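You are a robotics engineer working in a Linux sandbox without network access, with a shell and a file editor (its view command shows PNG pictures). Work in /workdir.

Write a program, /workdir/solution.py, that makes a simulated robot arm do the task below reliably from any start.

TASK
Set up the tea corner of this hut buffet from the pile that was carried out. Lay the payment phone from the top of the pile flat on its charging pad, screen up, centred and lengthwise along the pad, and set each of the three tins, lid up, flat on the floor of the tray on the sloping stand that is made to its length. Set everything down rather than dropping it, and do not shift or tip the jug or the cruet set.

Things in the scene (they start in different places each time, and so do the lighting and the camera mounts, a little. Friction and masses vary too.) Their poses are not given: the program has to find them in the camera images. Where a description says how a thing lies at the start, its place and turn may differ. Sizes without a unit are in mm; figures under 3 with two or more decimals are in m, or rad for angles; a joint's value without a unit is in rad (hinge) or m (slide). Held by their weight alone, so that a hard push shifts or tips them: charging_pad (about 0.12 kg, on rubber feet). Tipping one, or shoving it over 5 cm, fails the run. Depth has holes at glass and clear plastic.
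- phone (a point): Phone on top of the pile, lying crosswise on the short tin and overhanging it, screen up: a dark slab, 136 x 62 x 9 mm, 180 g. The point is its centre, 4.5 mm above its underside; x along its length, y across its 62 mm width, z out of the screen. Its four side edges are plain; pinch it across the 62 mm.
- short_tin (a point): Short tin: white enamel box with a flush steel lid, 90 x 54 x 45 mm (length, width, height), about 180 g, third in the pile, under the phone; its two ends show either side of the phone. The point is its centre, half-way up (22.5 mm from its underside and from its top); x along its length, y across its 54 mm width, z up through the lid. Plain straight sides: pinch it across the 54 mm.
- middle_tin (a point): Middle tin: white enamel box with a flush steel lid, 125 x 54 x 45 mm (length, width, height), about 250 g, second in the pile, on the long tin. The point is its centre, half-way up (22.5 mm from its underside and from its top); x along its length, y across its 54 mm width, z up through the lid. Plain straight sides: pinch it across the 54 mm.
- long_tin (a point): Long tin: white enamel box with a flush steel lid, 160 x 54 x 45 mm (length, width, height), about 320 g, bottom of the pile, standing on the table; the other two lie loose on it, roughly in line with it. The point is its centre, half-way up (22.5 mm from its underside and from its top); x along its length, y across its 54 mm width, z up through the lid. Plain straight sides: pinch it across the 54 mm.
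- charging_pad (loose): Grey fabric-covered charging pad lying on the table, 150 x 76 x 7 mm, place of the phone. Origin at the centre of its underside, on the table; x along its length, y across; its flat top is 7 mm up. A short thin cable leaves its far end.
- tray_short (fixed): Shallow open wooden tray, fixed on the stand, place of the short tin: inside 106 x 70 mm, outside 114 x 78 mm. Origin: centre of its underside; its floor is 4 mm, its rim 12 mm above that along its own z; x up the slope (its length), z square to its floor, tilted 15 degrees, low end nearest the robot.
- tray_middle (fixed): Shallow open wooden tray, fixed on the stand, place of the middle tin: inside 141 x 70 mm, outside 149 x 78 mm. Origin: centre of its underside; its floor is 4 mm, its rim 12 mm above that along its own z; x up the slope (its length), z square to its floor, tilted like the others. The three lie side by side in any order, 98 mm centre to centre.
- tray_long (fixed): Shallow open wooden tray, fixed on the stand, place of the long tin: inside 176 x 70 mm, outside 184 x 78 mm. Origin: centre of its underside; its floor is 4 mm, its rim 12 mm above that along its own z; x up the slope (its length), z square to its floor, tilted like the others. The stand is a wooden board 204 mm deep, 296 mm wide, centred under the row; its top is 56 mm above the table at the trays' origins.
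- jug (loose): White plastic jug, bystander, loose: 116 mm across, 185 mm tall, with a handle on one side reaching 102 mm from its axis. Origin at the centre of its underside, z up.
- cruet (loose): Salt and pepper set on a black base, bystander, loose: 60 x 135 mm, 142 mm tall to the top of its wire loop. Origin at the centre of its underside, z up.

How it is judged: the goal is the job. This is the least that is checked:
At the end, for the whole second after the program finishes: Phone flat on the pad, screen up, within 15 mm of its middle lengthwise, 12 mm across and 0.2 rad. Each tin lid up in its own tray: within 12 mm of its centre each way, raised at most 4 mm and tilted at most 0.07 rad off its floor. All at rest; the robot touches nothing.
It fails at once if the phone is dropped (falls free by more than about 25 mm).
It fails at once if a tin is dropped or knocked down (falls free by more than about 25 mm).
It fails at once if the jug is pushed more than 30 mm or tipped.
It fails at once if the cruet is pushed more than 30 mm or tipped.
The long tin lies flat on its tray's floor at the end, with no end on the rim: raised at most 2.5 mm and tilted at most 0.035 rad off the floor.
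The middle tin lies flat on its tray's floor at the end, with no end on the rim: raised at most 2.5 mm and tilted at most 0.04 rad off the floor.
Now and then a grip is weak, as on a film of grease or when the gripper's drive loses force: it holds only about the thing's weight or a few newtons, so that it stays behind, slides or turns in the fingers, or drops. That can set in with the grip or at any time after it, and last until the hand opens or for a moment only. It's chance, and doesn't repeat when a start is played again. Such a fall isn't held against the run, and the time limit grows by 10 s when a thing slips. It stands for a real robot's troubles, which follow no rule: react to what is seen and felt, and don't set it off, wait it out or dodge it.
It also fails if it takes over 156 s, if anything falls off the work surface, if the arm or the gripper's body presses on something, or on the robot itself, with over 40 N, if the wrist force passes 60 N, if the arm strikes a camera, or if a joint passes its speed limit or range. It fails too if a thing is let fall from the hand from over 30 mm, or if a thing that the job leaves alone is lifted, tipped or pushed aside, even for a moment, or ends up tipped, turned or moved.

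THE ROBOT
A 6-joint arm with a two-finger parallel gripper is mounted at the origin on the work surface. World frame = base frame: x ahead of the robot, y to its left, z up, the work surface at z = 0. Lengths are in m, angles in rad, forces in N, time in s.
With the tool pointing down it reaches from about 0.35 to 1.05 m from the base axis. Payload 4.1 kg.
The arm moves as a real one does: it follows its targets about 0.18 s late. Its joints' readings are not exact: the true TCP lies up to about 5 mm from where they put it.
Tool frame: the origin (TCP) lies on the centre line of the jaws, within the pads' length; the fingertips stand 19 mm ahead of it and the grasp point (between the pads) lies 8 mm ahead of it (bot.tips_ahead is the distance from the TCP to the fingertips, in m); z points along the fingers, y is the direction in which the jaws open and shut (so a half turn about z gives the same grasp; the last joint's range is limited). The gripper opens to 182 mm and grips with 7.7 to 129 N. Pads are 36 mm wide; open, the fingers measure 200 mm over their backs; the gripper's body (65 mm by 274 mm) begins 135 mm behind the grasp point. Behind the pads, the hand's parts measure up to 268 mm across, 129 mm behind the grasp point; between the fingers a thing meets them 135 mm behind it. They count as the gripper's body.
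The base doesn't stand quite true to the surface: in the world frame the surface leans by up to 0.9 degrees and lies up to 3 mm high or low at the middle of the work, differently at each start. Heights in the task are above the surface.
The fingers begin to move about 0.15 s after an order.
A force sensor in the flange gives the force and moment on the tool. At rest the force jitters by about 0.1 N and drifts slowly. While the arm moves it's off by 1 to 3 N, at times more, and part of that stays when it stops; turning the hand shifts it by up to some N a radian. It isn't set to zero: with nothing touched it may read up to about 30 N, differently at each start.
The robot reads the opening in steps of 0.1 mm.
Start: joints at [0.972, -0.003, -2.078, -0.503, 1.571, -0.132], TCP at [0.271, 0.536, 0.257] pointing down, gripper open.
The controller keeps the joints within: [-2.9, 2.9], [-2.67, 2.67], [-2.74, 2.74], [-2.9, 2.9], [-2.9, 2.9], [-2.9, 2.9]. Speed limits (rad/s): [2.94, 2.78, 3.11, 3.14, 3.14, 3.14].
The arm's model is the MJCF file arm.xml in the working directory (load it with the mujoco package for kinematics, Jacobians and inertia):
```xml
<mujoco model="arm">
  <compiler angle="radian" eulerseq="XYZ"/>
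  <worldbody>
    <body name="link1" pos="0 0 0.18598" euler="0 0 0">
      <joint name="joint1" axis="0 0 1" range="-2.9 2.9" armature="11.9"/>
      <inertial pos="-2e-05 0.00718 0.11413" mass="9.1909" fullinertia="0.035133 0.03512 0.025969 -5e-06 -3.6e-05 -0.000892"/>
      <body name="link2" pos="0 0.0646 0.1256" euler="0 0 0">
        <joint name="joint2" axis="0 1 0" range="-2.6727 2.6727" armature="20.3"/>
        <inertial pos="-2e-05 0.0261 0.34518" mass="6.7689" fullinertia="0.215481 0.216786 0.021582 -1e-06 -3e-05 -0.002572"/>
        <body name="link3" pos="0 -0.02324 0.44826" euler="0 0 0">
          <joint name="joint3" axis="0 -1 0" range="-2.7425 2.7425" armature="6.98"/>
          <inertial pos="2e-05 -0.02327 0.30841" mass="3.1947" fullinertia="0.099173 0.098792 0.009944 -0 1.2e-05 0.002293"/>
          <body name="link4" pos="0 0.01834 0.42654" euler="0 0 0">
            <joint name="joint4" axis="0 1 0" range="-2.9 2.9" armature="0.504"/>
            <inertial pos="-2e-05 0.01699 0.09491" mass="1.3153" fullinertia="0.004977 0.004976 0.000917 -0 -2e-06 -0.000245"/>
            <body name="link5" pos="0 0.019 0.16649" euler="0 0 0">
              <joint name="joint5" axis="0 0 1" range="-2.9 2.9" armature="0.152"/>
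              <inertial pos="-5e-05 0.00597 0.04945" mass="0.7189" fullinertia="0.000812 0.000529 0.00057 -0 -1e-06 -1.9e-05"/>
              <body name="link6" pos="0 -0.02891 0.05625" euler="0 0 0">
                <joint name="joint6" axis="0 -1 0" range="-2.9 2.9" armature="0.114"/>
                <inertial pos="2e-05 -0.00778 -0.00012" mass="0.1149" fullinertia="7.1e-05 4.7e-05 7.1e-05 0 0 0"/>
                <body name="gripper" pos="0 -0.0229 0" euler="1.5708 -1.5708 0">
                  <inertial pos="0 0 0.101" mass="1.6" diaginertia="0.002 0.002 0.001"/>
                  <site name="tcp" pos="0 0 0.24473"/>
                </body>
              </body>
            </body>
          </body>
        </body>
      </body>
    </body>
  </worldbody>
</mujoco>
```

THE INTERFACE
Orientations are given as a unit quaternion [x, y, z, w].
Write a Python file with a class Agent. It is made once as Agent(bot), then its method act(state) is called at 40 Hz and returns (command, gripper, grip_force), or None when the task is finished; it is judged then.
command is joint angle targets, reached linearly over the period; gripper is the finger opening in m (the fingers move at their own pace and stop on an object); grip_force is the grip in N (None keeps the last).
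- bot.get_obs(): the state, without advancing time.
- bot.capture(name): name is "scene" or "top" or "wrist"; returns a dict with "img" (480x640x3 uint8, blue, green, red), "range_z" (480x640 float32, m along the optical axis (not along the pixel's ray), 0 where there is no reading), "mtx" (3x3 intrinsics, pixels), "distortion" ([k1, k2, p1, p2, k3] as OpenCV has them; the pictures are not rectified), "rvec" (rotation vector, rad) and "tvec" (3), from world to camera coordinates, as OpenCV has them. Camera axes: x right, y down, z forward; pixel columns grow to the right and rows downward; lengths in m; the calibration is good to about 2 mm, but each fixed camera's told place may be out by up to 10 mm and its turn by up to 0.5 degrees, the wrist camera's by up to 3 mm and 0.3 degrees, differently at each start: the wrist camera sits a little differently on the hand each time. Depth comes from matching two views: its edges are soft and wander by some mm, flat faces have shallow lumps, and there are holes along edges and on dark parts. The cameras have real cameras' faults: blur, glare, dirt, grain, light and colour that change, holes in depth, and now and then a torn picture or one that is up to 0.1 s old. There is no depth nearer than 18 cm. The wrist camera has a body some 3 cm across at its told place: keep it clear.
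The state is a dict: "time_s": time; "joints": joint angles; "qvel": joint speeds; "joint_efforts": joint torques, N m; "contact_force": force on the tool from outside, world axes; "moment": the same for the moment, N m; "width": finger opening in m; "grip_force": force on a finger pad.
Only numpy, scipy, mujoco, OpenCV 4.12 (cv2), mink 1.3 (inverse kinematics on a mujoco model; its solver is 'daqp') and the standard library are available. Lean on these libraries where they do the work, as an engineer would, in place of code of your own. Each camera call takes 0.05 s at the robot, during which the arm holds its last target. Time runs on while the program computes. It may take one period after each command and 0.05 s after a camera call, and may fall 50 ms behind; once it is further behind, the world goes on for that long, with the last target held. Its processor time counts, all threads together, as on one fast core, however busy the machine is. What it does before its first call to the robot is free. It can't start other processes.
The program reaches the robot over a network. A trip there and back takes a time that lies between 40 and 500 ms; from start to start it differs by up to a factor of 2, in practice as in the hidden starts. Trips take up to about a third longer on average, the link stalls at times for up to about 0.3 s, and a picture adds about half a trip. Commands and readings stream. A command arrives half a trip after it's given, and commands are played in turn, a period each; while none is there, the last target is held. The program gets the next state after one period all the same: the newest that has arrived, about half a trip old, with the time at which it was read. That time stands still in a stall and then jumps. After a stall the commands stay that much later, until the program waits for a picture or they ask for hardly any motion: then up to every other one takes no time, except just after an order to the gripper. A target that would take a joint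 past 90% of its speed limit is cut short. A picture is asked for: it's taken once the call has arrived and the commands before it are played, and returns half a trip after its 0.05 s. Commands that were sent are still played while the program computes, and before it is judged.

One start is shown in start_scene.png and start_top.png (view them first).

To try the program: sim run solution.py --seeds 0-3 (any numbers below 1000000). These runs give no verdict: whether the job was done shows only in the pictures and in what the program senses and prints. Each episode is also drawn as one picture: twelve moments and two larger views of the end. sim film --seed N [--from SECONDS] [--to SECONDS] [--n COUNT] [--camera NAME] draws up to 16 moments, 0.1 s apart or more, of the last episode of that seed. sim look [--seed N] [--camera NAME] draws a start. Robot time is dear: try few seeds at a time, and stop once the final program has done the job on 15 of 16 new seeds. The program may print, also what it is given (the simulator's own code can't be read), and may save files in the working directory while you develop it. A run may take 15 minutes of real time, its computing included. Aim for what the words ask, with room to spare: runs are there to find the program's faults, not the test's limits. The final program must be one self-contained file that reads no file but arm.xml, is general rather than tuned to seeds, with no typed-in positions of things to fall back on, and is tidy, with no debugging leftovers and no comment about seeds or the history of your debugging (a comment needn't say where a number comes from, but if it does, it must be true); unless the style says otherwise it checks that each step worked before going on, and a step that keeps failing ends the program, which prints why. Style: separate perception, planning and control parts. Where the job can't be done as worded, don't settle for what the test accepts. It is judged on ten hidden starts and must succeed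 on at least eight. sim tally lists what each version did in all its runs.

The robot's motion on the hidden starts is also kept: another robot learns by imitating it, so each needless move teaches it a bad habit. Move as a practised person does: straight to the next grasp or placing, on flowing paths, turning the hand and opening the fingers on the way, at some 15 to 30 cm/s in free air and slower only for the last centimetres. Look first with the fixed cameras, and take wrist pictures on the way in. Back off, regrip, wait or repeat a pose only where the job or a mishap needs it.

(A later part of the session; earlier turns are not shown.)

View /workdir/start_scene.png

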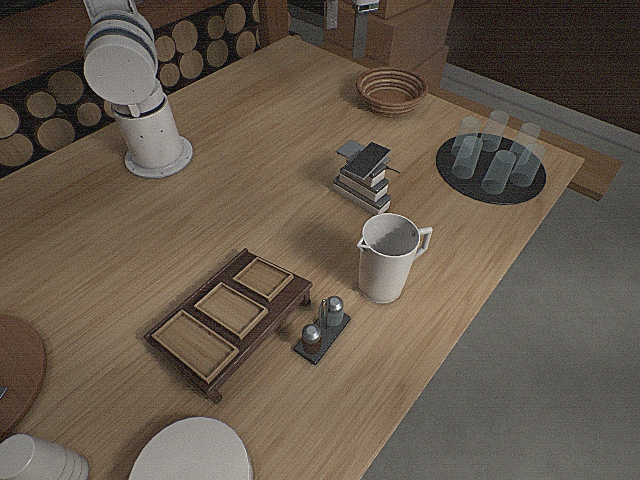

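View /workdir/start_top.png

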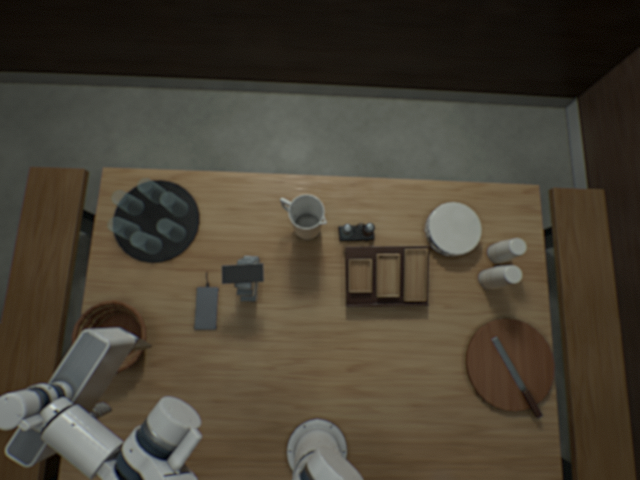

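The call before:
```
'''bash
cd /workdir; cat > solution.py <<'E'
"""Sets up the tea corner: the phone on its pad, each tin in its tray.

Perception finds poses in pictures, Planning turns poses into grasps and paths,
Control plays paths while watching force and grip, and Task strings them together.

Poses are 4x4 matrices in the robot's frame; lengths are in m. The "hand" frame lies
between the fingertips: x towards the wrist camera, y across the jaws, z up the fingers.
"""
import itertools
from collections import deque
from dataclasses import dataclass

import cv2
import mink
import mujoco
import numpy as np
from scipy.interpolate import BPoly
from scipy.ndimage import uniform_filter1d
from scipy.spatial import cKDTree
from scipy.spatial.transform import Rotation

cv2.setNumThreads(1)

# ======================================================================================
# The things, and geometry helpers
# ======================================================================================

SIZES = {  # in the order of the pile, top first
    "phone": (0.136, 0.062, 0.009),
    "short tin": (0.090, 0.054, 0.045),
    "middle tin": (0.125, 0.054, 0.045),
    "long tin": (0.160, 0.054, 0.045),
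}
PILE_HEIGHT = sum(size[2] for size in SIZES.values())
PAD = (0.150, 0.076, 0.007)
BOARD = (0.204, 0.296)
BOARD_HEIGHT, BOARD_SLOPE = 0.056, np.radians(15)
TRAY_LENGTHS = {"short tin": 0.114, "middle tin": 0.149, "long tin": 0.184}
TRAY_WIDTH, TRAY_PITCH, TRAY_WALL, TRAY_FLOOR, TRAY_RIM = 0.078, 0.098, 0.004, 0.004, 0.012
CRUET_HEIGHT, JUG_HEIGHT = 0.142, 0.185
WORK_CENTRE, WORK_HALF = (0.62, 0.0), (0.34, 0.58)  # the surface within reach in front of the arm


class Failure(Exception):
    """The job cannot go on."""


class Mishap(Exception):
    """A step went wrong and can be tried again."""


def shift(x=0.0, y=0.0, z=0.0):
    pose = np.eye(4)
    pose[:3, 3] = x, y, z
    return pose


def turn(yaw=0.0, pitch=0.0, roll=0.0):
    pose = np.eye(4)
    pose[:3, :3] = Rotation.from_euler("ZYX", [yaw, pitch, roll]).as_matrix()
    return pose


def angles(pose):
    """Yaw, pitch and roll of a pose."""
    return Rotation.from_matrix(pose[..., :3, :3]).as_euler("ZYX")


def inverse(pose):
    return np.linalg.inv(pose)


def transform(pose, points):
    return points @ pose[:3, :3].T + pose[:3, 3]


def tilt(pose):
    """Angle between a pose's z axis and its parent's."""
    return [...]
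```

View /workdir/m.png

```text
1 0.125 [('survey_stand', 0.92, 0.96), ('survey_phone', 0.88, 0.96), ('survey_pad', 0.68, 0.93), ('survey_pad', 1.38, 0.95)] [0.53 0.64] [0.63 0.75] 723
  phone 0.017039012999999992 [-0.0071  0.0054  0.0004  0.0103  0.      0.    ] [('find_box', 0.71, 0.99), ('find_box', 0.71, 0.99)]
  stand 0.020207576000000005 [ 0.6209 -0.1639  0.0548  0.1874 -0.2618 -0.0027] [ 0.6272 -0.1713  0.056   0.181  -0.2618 -0.001 ] [('find_stand', 0.55, 0.92), ('find_stand', 0.59, 0.94)]
  stand 0.02100945700000001 [ 0.6212 -0.1643  0.0554  0.1889 -0.2618 -0.0031] [ 0.6272 -0.1713  0.056   0.181  -0.2618 -0.001 ] [('find_stand', 0.58, 0.95), ('find_stand', 0.61, 0.95)]
2 0.103 [('survey_stand', 0.91, 0.96), ('survey_phone', 0.88, 0.96), ('survey_pad', 0.65, 0.93), ('survey_pad', 1.29, 0.93)] [0.57 0.65] [0.57 0.7 ] 716
  phone 0.016661762000000024 [ 0.0044 -0.0062 -0.0009 -0.0387  0.      0.    ] [('find_box', 0.83, 0.99), ('find_box', 0.83, 0.99)]
  stand 0.01987017499999999 [ 0.5267 -0.3165  0.0505 -0.1585 -0.2618 -0.0011] [ 0.5204 -0.3127  0.056  -0.1625 -0.2618 -0.0001] [('find_stand', 0.44, 0.9), ('find_stand', 0.47, 0.93)]
  stand 0.01963913499999992 [ 0.5272 -0.3173  0.0518 -0.153  -0.2618 -0.0025] [ 0.5204 -0.3127  0.056  -0.1625 -0.2618 -0.0001] [('find_stand', 0.29, 0.95), ('find_stand', 0.3, 0.94)]
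3 0.095 [('survey_stand', 0.9, 0.95), ('survey_phone', 0.87, 0.93), ('survey_pad', 0.67, 0.97), ('survey_pad', 1.36, 0.98)] [0.53 0.6 ] [0.59 0.69] 784
  phone 0.016689383000000002 [ 0.0006  0.0048 -0.0054  0.0172  0.      0.    ] [('find_box', 0.84, 0.99), ('find_box', 0.85, 0.99)]
  stand 0.019537394999999957 [ 0.5166 -0.2335  0.0497  0.0375 -0.2617 -0.0061] [ 0.5239 -0.2372  0.056   0.0282 -0.2618 -0.0037] [('find_stand', 0.37, 0.94), ('find_stand', 0.39, 0.94)]
  stand 0.018900963999999965 [ 0.5165 -0.2345  0.0512  0.0403 -0.2617 -0.0068] [ 0.5239 -0.2372  0.056   0.0282 -0.2618 -0.0037] [('find_stand', 0.24, 0.94), ('find_stand', 0.26, 0.96)]
4 0.093 [('survey_stand', 0.9, 0.95), ('survey_phone', 0.84, 0.92), ('survey_pad', 0.55, 0.95), ('survey_pad', 1.11, 0.96)] [0.51 0.59] [0.63 0.74] 813
  phone 0.016288042999999863 [ 0.0053  0.0067 -0.0041  0.0058  0.      0.    ] [('find_box', 0.35, 0.99), ('find_box', 0.36, 0.97)]
  stand 0.01984979500000006 [ 0.6707 -0.0927  0.0523 -0.158  -0.2618 -0.0023] [ 0.666  -0.0956  0.056  -0.1643 -0.2618 -0.0007] [('find_stand', 0.45, 0.96), ('find_stand', 0.48, 0.96)]
  stand 0.020827295999999995 [ 0.671  -0.0931  0.0531 -0.159  -0.2618 -0.002 ] [ 0.666  -0.0956  0.056  -0.1643 -0.2618 -0.0007] [('find_stand', 0.55, 0.95), ('find_stand', 0.6, 0.97)]
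5 0.093 [('survey_stand', 0.91, 0.96), ('survey_phone', 0.81, 0.94), ('survey_pad', 0.7, 0.95), ('survey_pad', 1.42, 0.98)] [0.55 0.64] [0.6 0.7] 695
6 0.097 [('survey_stand', 0.89, 0.95), ('survey_phone', 0.88, 0.96), ('survey_pad', 0.71, 0.97), ('survey_pad', 1.41, 0.97)] [0.5  0.57] [0.59 0.7 ] 815
7 0.108 [('survey_stand', 0.91, 0.95), ('survey_phone', 0.89, 0.97), ('survey_pad', 0.69, 0.95), ('survey_pad', 1.39, 0.96)] [0.5  0.59] [0.58 0.7 ] 770
8 0.101 [('survey_stand', 0.9, 0.95), ('survey_phone', 0.91, 0.97), ('survey_pad', 0.7, 0.96), ('survey_pad', 1.4, 0.96)] [0.52 0.58] [0.59 0.7 ] 845
9 0.099 [('survey_stand', 0.91, 0.97), ('survey_phone', 0.88, 0.96), ('survey_pad', 0.62, 0.96), ('survey_pad', 1.25, 0.97)] [0.54 0.62] [0.58 0.68] 614
10 0.096 [('survey_stand', 0.86, 0.94), ('survey_phone', 0.84, 0.94), ('survey_pad', 0.67, 0.94), ('survey_pad', 1.34, 0.94)] [0.5  0.57] [0.58 0.69] 825
11 0.094 [('survey_stand', 0.9, 0.96), ('survey_phone', 0.9, 0.97), ('survey_pad', 0.42, 0.98), ('survey_pad', 0.84, 0.98)] [0.56 0.64] [0.59 0.67] 629
12 0.095 [('survey_stand', 0.91, 0.96), ('survey_phone', 0.89, 0.95), ('survey_pad', 0.44, 0.92), ('survey_pad', 0.89, 0.91)] [0.56 0.65] [0.6 0.7] 738
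13 0.096 [('survey_stand', 0.91, 0.96), ('survey_phone', 0.88, 0.96), ('survey_pad', 0.65, 0.93), ('survey_pad', 1.3, 0.93)] [0.56 0.66] [0.59 0.71] 716
14 0.093 [('survey_stand', 0.92, 0.96), ('survey_phone', 0.92, 0.97), ('survey_pad', 0.69, 0.95), ('survey_pad', 1.37, 0.95)] [0.52 0.59] [0.56 0.65] 751
15 0.094 [('survey_stand', 0.89, 0.95), ('survey_phone', 0.81, 0.95), ('survey_pad', 0.71, 0.97), ('survey_pad', 1.42, 0.97)] [0.55 0.65] [0.62 0.75] 662
16 0.097 [('survey_stand', 0.9, 0.95), ('survey_phone', 0.88, 0.96), ('survey_pad', 0.7, 0.97), ('survey_pad', 1.41, 0.97)] [0.55 0.64] [0.59 0.7 ] 734
```

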